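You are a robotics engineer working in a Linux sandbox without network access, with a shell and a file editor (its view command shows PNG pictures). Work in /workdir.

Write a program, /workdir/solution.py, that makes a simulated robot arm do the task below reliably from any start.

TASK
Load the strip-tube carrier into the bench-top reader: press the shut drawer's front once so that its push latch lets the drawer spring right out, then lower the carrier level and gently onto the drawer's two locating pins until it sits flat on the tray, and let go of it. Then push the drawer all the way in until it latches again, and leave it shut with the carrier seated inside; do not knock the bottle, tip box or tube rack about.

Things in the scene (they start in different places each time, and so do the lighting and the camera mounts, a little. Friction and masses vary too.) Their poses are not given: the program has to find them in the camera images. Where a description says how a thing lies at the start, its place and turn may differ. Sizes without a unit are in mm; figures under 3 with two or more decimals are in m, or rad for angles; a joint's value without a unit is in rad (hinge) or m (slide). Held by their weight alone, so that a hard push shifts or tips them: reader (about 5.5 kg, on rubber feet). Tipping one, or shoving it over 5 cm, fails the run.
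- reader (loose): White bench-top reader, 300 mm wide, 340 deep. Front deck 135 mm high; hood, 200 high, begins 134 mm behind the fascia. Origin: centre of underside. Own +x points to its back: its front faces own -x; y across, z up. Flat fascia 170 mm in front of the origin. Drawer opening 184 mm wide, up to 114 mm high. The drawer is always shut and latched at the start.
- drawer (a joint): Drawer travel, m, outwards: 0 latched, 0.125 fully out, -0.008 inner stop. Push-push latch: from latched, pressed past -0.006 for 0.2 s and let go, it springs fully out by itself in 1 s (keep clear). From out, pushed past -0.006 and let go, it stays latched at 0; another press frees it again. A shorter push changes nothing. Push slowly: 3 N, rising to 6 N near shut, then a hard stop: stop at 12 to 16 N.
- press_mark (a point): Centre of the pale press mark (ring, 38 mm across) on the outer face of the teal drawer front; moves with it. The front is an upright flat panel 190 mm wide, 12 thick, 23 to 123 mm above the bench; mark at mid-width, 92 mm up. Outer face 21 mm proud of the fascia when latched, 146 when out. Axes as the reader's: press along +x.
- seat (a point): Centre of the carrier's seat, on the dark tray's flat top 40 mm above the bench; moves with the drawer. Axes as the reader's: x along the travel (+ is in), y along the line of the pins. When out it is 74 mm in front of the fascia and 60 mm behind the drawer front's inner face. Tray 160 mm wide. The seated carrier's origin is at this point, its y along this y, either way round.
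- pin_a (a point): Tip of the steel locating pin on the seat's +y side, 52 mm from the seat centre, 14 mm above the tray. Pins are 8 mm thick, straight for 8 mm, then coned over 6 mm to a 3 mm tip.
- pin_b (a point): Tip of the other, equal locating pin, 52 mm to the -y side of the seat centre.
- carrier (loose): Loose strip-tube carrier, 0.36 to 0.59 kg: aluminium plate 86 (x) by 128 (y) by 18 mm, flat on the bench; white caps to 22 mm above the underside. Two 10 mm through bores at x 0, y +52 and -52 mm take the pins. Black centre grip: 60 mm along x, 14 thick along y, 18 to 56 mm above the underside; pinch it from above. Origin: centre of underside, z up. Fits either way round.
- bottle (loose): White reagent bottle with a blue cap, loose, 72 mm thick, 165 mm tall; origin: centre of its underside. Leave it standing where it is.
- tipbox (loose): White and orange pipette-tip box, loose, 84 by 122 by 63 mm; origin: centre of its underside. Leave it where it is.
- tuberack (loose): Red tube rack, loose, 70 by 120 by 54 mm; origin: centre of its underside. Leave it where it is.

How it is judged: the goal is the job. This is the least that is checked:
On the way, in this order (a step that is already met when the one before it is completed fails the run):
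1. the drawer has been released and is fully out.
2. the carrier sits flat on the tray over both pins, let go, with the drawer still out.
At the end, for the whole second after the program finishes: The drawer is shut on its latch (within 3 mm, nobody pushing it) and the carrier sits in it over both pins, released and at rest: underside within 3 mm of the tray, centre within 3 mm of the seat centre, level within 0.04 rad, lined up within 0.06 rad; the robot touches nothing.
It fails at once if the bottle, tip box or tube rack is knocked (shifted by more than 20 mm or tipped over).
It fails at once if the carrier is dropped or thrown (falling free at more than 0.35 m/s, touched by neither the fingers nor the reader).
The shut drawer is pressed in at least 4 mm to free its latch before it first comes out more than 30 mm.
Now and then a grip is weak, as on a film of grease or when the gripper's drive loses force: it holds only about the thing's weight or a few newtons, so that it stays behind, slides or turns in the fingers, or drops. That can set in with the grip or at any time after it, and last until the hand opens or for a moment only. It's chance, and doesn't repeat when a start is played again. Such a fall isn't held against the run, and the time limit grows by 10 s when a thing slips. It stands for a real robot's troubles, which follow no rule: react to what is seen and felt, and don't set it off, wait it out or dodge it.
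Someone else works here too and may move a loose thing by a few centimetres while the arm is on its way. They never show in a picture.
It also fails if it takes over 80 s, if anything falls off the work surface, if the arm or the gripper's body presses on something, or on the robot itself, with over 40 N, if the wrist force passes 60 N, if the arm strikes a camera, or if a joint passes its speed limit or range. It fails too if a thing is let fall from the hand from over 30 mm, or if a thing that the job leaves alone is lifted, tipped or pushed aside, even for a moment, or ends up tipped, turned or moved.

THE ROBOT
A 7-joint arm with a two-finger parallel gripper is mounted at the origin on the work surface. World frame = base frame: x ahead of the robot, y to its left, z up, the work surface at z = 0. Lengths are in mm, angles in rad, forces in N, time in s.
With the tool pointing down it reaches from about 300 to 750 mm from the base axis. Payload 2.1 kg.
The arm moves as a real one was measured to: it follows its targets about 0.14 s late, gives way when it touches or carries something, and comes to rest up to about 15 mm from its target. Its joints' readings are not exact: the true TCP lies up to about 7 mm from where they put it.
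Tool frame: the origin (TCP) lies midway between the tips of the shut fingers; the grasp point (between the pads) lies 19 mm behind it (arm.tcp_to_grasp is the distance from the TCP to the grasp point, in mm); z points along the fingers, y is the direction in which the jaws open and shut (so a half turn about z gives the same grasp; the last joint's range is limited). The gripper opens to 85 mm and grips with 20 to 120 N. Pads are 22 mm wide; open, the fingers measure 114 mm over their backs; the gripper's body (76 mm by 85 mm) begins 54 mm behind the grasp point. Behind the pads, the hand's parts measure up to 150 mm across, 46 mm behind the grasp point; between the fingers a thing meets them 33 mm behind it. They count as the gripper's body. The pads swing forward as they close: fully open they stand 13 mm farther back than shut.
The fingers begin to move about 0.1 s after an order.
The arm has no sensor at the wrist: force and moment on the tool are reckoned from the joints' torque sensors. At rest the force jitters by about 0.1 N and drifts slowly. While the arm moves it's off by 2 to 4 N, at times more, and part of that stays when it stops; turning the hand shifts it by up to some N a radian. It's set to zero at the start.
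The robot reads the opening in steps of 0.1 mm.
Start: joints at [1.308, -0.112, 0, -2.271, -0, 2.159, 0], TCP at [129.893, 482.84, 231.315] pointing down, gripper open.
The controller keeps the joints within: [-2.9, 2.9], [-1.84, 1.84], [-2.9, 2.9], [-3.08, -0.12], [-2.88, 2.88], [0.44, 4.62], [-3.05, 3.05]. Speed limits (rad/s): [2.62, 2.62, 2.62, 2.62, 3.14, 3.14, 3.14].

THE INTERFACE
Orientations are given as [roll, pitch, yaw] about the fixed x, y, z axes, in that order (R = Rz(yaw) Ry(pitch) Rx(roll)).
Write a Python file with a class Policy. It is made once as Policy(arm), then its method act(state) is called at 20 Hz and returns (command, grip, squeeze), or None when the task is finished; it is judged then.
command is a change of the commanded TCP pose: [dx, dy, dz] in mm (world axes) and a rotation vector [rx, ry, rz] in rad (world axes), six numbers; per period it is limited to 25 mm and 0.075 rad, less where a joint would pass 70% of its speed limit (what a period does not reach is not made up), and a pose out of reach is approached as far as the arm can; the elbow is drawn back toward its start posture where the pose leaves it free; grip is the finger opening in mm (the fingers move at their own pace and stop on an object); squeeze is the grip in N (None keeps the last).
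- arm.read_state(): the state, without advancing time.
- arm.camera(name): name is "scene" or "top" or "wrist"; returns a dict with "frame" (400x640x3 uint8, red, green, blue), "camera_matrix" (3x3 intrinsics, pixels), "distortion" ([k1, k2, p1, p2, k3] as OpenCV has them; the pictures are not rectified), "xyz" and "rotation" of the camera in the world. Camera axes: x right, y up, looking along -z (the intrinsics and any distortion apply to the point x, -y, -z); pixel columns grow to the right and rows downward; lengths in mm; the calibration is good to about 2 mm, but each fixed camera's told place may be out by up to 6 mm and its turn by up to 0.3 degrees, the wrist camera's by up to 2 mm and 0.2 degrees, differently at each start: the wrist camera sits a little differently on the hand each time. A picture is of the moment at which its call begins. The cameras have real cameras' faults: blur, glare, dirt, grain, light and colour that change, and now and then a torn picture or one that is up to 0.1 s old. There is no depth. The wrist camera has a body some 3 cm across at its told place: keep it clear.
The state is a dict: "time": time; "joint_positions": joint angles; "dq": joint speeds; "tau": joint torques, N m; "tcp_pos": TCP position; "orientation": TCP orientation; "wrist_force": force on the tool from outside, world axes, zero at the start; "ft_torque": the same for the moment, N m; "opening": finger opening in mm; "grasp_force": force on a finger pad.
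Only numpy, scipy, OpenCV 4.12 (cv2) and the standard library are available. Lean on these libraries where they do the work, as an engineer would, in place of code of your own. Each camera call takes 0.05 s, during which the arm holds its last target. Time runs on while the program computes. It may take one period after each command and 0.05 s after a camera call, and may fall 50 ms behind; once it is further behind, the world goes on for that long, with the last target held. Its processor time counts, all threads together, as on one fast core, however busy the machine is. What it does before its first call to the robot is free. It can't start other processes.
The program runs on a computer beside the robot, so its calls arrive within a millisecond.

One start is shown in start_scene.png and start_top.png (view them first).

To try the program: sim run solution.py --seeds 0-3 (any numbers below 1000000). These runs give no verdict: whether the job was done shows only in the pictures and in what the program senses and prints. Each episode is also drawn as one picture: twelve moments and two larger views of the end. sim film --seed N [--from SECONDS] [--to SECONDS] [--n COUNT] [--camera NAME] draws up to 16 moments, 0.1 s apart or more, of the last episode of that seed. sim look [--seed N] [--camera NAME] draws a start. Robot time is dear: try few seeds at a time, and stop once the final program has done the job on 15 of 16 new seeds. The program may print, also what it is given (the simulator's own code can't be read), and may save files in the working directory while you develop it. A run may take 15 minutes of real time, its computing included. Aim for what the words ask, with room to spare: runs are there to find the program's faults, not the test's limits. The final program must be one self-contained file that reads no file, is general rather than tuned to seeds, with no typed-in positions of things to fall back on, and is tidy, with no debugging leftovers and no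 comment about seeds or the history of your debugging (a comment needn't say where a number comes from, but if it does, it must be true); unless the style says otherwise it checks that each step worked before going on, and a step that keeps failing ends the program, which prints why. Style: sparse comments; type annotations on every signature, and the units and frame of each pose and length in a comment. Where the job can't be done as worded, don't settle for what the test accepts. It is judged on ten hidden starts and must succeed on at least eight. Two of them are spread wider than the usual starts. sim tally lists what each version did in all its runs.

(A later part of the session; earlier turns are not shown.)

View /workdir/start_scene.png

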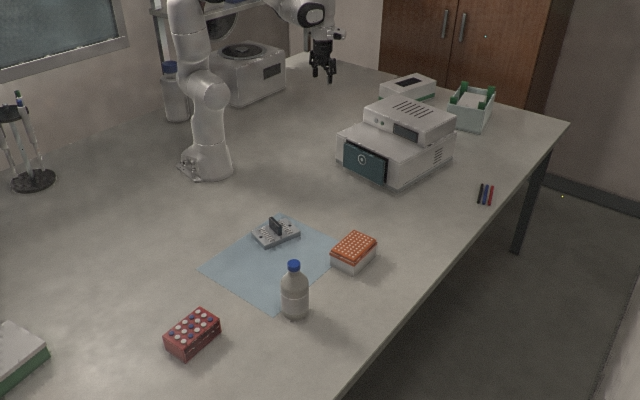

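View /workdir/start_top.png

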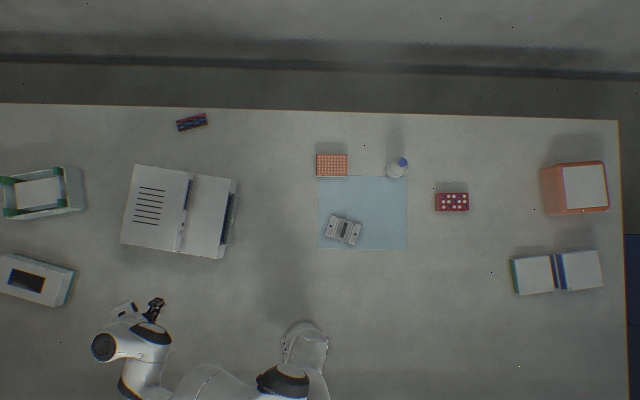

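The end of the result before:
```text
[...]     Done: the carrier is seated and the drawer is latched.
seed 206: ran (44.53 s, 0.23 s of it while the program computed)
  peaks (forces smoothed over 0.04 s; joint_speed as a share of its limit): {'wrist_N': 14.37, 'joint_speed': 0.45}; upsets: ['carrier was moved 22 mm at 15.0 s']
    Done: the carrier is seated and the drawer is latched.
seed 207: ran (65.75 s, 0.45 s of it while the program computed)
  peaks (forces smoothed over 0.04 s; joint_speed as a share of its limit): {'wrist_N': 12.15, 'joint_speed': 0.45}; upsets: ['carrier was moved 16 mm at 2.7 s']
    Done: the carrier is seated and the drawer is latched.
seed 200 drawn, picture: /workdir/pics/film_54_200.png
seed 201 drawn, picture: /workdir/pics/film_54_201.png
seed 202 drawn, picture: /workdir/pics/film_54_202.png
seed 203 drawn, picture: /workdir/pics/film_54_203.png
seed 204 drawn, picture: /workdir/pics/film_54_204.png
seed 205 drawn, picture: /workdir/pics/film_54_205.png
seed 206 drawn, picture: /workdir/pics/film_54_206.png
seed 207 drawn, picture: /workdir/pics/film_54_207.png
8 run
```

```bash
cd /workdir; sim run solution.py --seeds 208-215 | tee f2.log | grep -v printed
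```

View /workdir/pics/film_54_207.png

```text
seed 208: ran (44.43 s, 0.38 s of it while the program computed)
  peaks (forces smoothed over 0.04 s; joint_speed as a share of its limit): {'wrist_N': 12.73, 'joint_speed': 0.45}
    Done: the carrier is seated and the drawer is latched.
seed 209: ran (2.8 s, 0.4 s of it while the program computed)
  peaks (forces smoothed over 0.04 s; joint_speed as a share of its limit): {'wrist_N': 0.03, 'joint_speed': 0.0}
    At 0.1 s, trying to find the reader and the carrier: no drawer front in the scene picture.
    At 0.6 s, trying to find the reader and the carrier: no drawer front in the scene picture.
    At 1.1 s, trying to find the reader and the carrier: no drawer front in the scene picture.
    Stopped: could not find the reader and the carrier in 3 tries.
seed 210: ran (42.53 s, 0.33 s of it while the program computed)
  peaks (forces smoothed over 0.04 s; joint_speed as a share of its limit): {'wrist_N': 14.34, 'joint_speed': 0.45}; upsets: ['carrier was moved 23 mm at 4.5 s']
    Done: the carrier is seated and the drawer is latched.
seed 211: ran (44.99 s, 0.29 s of it while the program computed)
  peaks (forces smoothed over 0.04 s; joint_speed as a share of its limit): {'wrist_N': 14.64, 'joint_speed': 0.4}; upsets: ['carrier was moved 22 mm at 14.6 s']
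    Done: the carrier is seated and the drawer is latched.
seed 212: ran (53.24 s, 0.34 s of it while the program computed)
  peaks (forces smoothed over 0.04 s; joint_speed as a share of its limit): {'wrist_N': 13.86, 'joint_speed': 0.42}
    At 21.5 s, trying to seat the carrier: the carrier slipped out of the fingers.
    Done: the carrier is seated and the drawer is latched.
seed 213: ran (43.53 s, 0.33 s of it while the program computed)
  peaks (forces smoothed over 0.04 s; joint_speed as a share of its limit): {'wrist_N': 15.52, 'joint_speed': 0.44}
    Done: the carrier is seated and the drawer is latched.
seed 214: ran (79.12 s, 1.32 s of it while the program computed)
  peaks (forces smoothed over 0.04 s; joint_speed as a share of its limit): {'wrist_N': 12.76, 'joint_speed': 0.38}; upsets: ['carrier was moved 24 mm at 3.3 s']
    At 14.7 s, trying to move the carrier out of the drawer's way: the carrier slid in the fingers.
    At 21.2 s, trying to move the carrier out of the drawer's way: the fingers did not close on the carrier's grip.
    Done: the carrier is seated and the drawer is latched.
seed 215: ran (53.69 s, 0.49 s of it while the program computed)
  peaks (forces smoothed over 0.04 s; joint_speed as a share of its limit): {'wrist_N': 14.53, 'joint_speed': 0.36}; upsets: ['carrier was moved 25 mm at 14.0 s']
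    At 23.4 s, trying to seat the carrier: the carrier slid in the fingers.
    Done: the carrier is seated and the drawer is latched.
seed 208 drawn, picture: /workdir/pics/film_62_208.png
seed 209 drawn, picture: /workdir/pics/film_62_209.png
seed 210 drawn, picture: /workdir/pics/film_62_210.png
seed 211 drawn, picture: /workdir/pics/film_62_211.png
seed 212 drawn, picture: /workdir/pics/film_62_212.png
seed 213 drawn, picture: /workdir/pics/film_62_213.png
seed 214 drawn, picture: /workdir/pics/film_62_214.png
seed 215 drawn, picture: /workdir/pics/film_62_215.png
8 run
```

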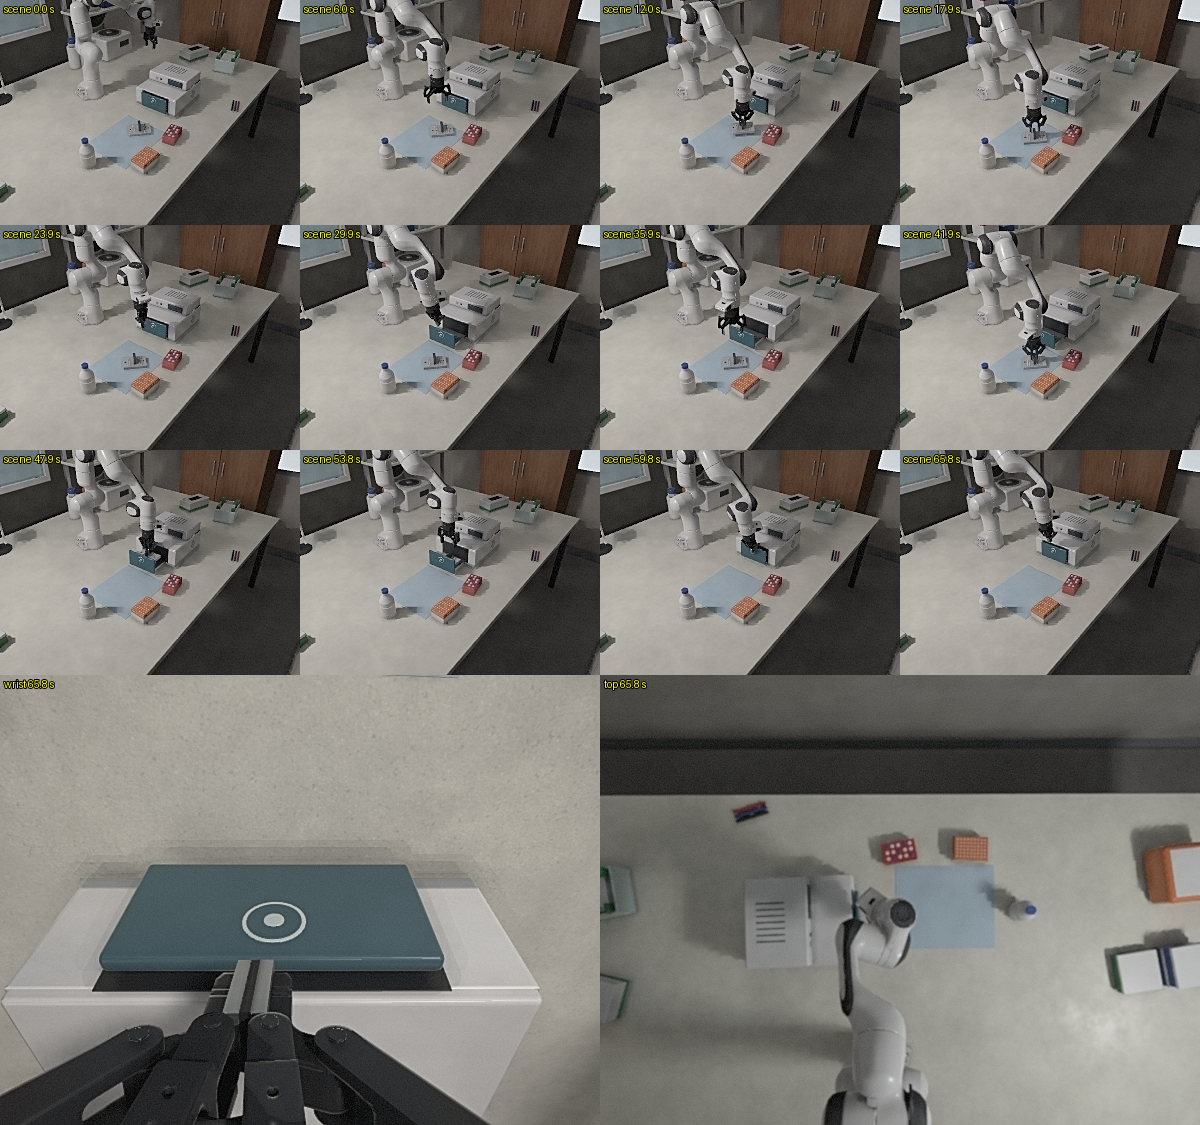

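```bash
cd /workdir; a=$(sim look --seed 209 --camera scene | grep -o '/workdir.*png'); b=$(sim look --seed 209 --camera top| grep -o '/workdir.*png'); python3 -c "
import cv2,numpy as np
cv2.imwrite('m.png',cv2.resize(np.hstack([cv2.imread('$a'),cv2.imread('$b')]),None,fx=1.5,fy=1.5))"; f=$(sim film --seed 214 --from 10 --to 25 --n 16 --camera wrist | grep -o '/workdir.*png'); cp $f m2.png
```

View /workdir/m.png

View /workdir/m2.png

View /workdir/pics/film_62_214.png

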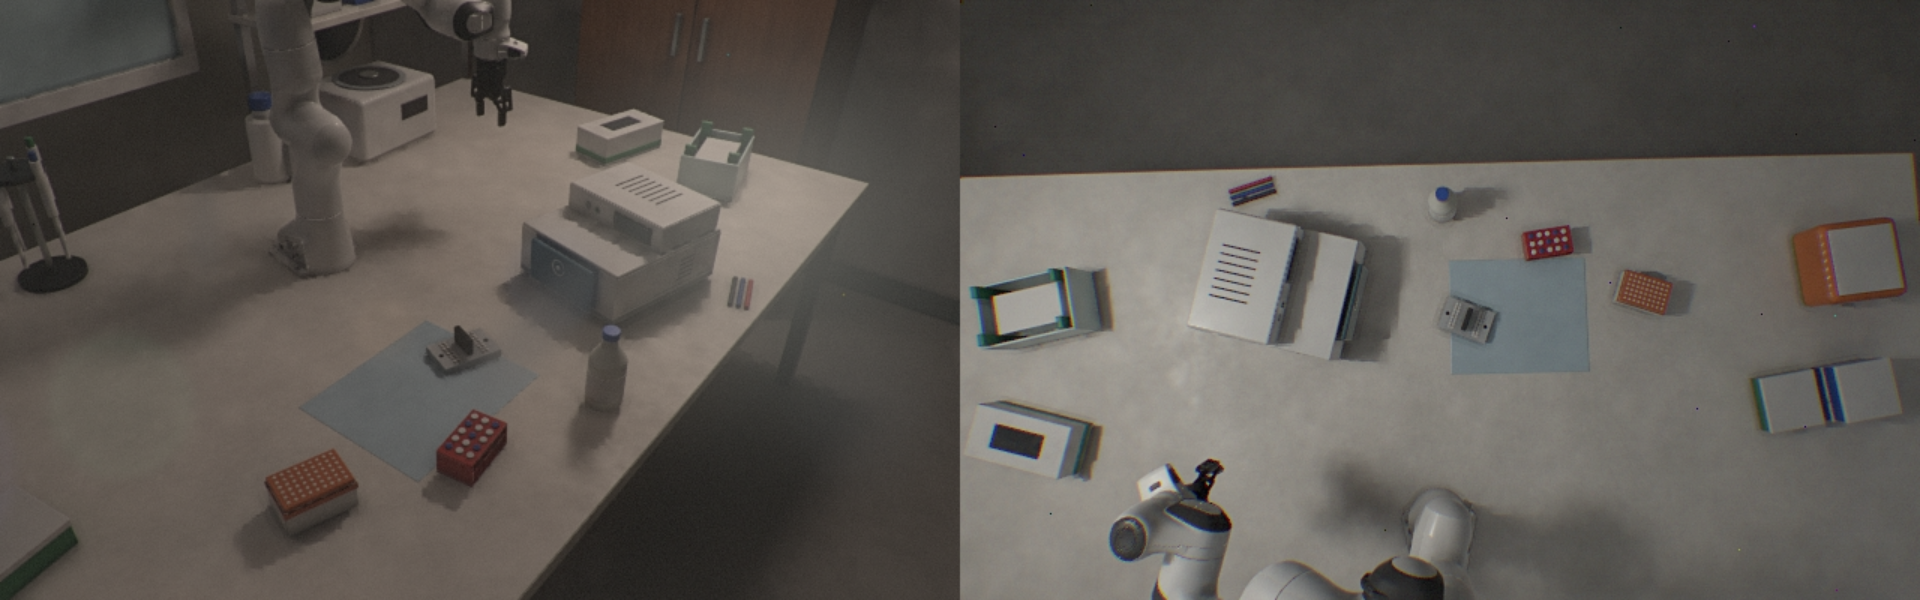

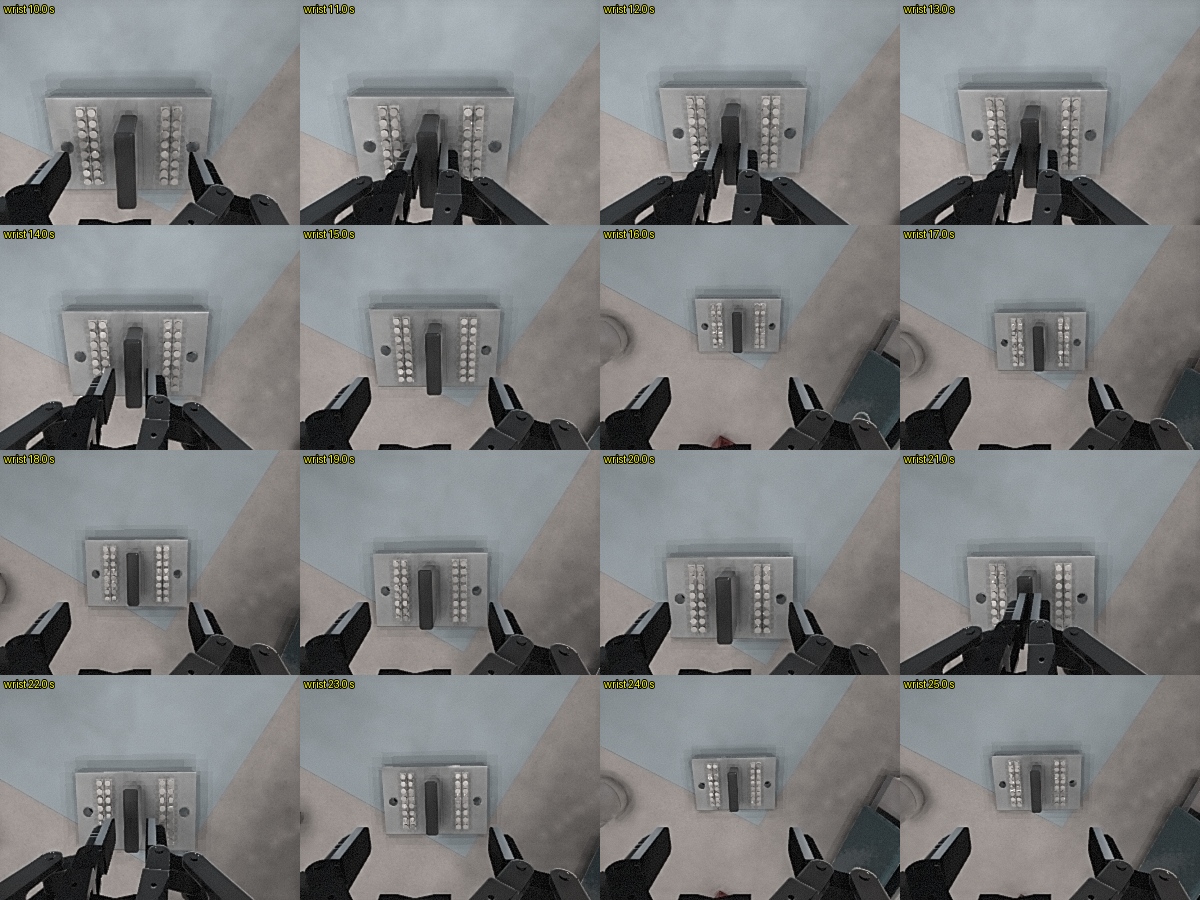

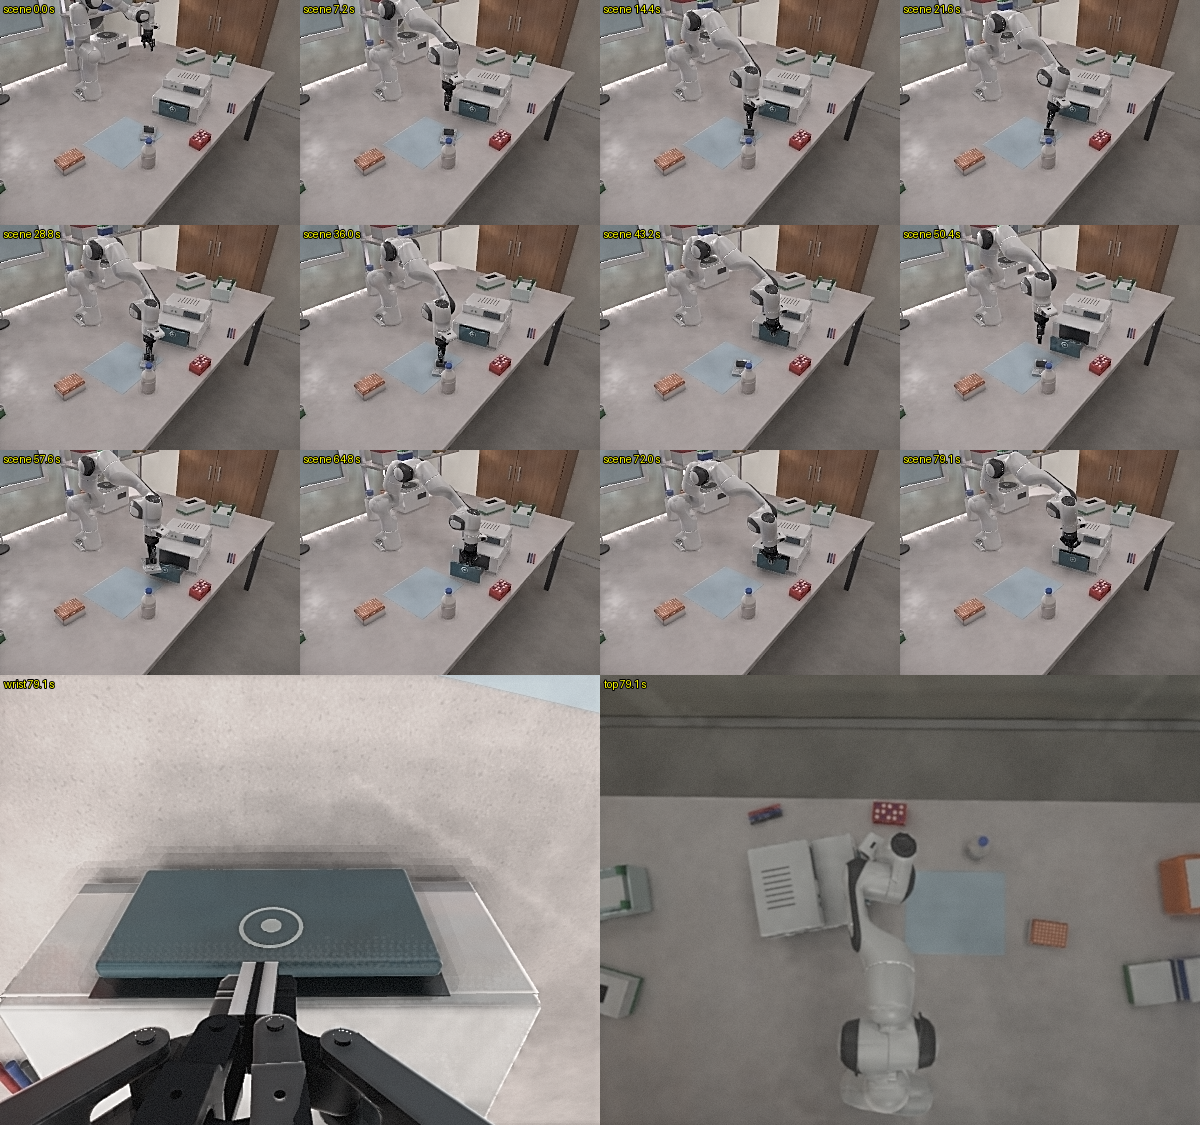

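```bash
cd /workdir; python3 - <<'E'
import cv2,glob,ast,numpy as np
o=[]
for s in range(200,216):
    im=cv2.imread(sorted(glob.glob(f'pics/film_{54 if s<208 else 62}_{s}.png'))[0])
    t=np.hstack([im[:225,:300],im[450:675,900:],cv2.resize(im[675:,:600],(300,225))]);cv2.putText(t,str(s),(5,215),0,.7,(0,0,255),2);o.append(t)
cv2.imwrite('m.png',np.vstack([np.hstack(o[i:i+2]) for i in range(0,16,2)]))
src=open('solution.py').read()
print([f.name for f in ast.walk(ast.parse(src)) if isinstance(f,ast.FunctionDef) and (f.returns is None or any(a.annotation is None and a.arg!='self' for a in f.args.args+f.args.kwonlyargs))])
E
grep -nE "DBG|seed|pickle|open\(" solution.py; wc -l solution.py; sim tally | tail -25
```

View /workdir/m.png

```text
[]
882 solution.py
version 1, p0.py: 12 runs, on seeds 0-11; peak wrist force 0 N, highest fall 0 mm
version 2, p1.py: 2 runs, on seeds 3,9; peak wrist force 12 N, highest fall 0 mm
version 3, dev.py: 2 runs, on seeds 0-1; peak wrist force 15 N, highest fall 0 mm
version 4, dev.py: 5 runs, on seeds 0,2-5; peak wrist force 15 N, highest fall 0 mm
version 5, dev.py: 8 runs, on seeds 6-13; peak wrist force 17 N, highest fall 0 mm
version 6, dev_inj.py: 4 runs, on seeds 1-4; peak wrist force 16 N, highest fall 128 mm
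version 7, solution.py: 9 runs, on seeds 0,100-107; peak wrist force 16 N, highest fall 0 mm
version 8, dev_inj.py: 4 runs, on seeds 1-4; peak wrist force 15 N, highest fall 54 mm
version 9, solution.py as it stands: 16 runs, on seeds 200-215; peak wrist force 16 N, highest fall 0 mm
```

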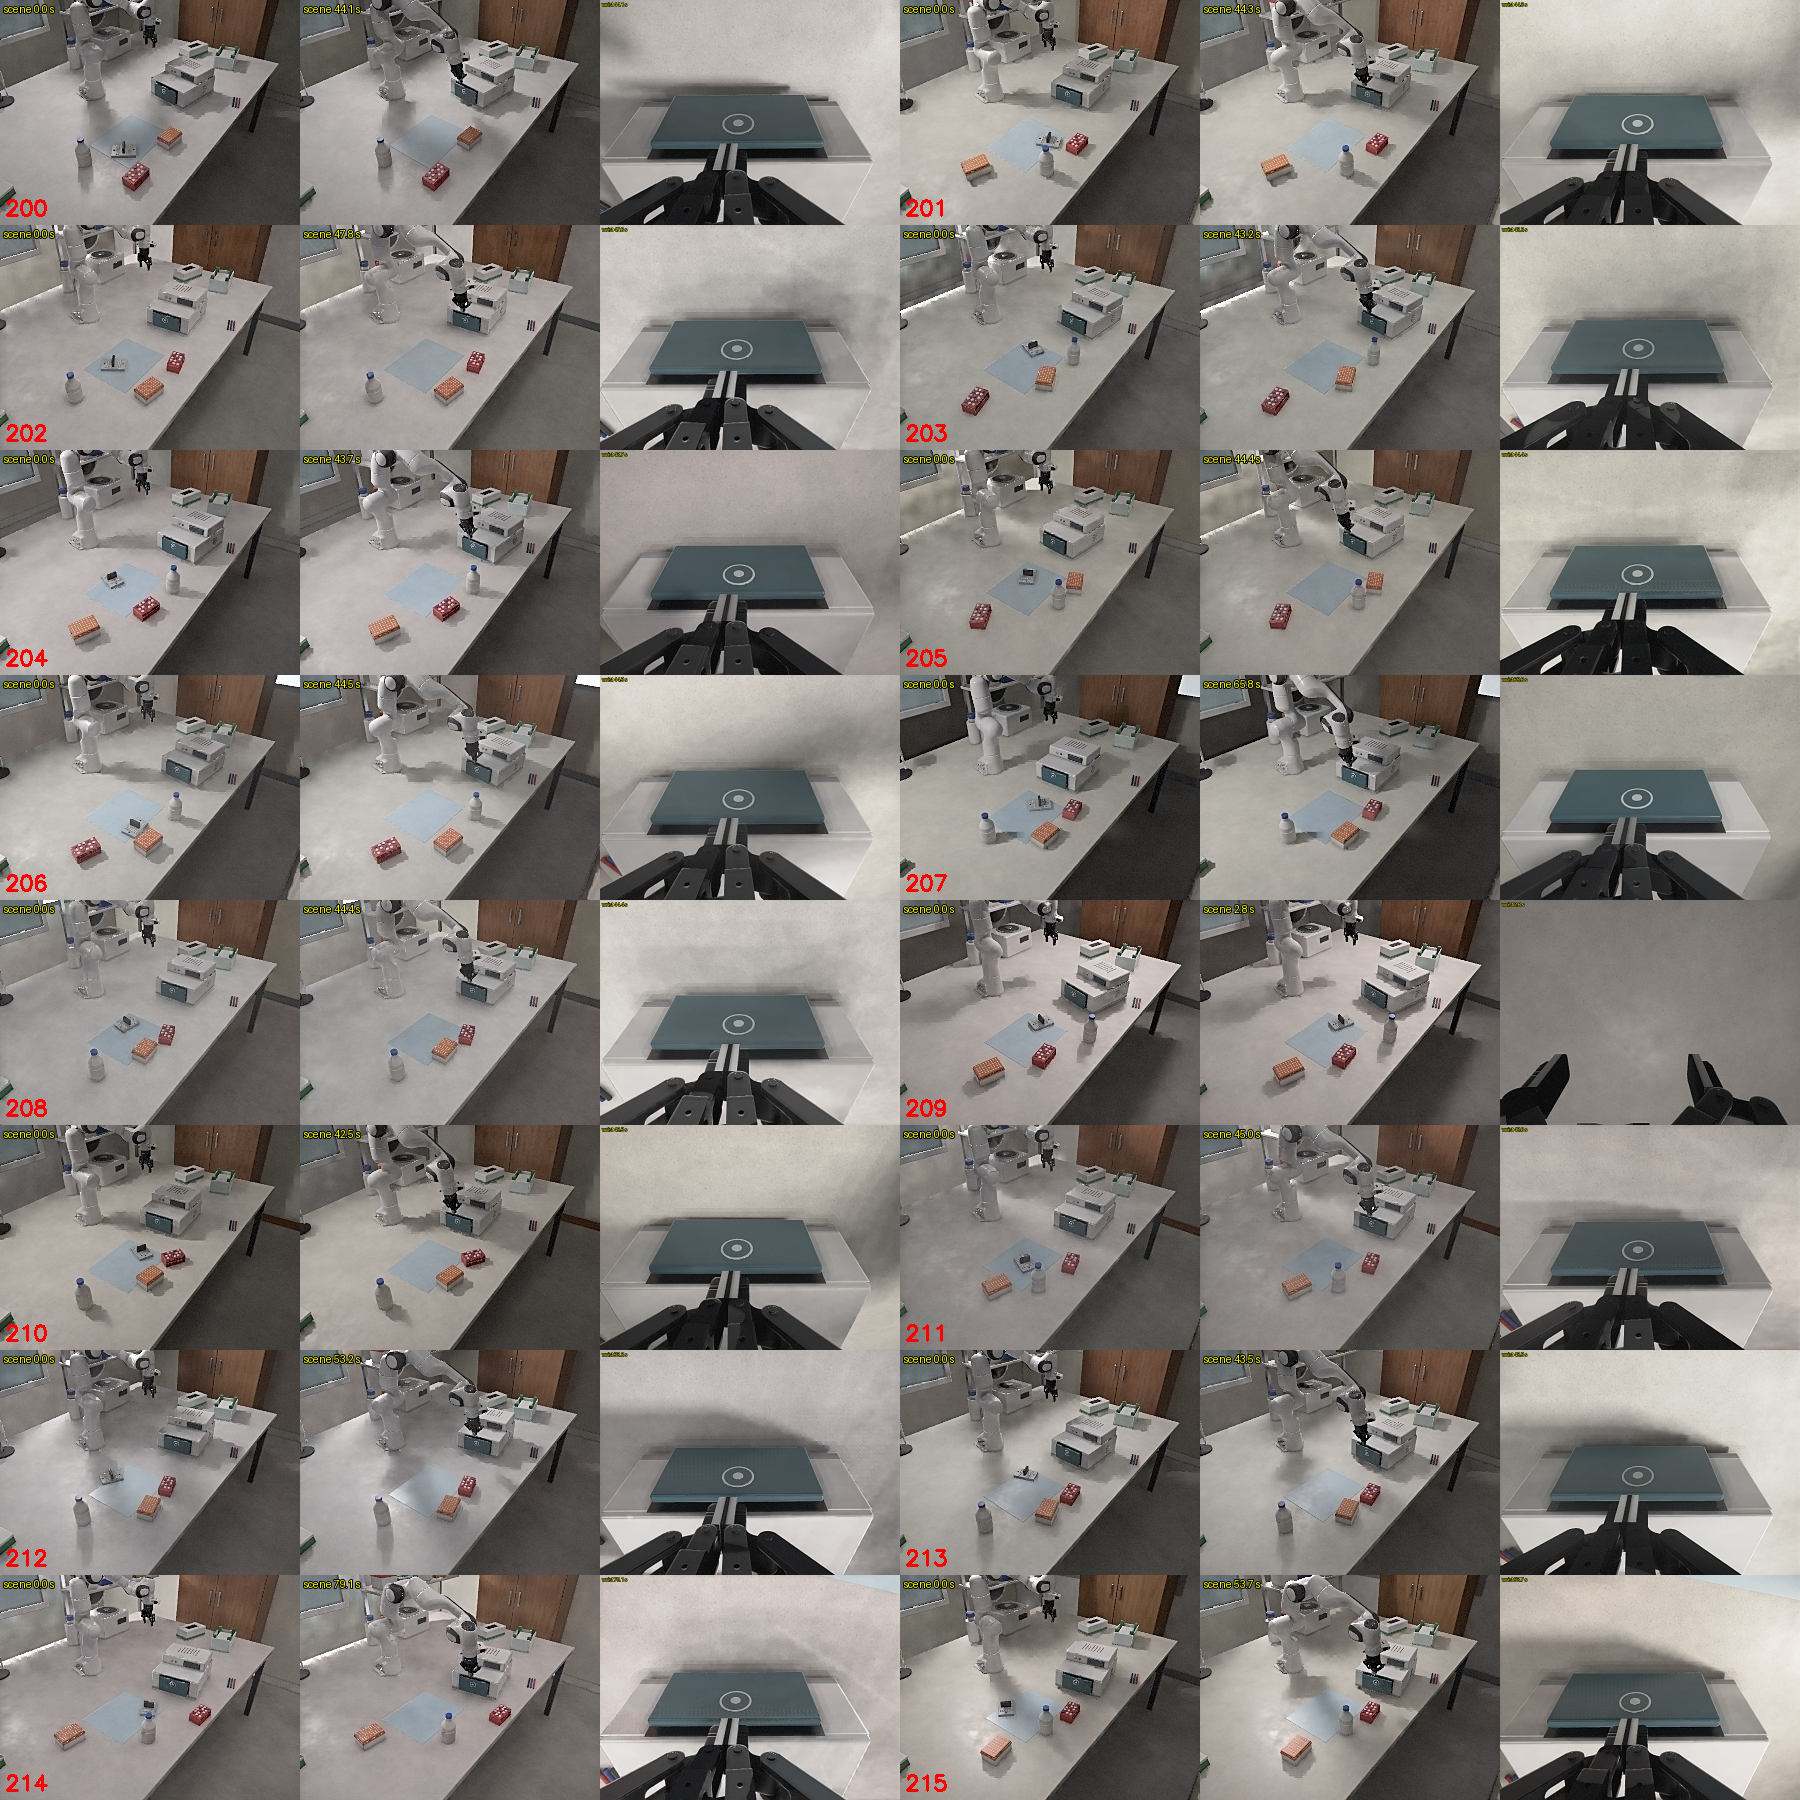

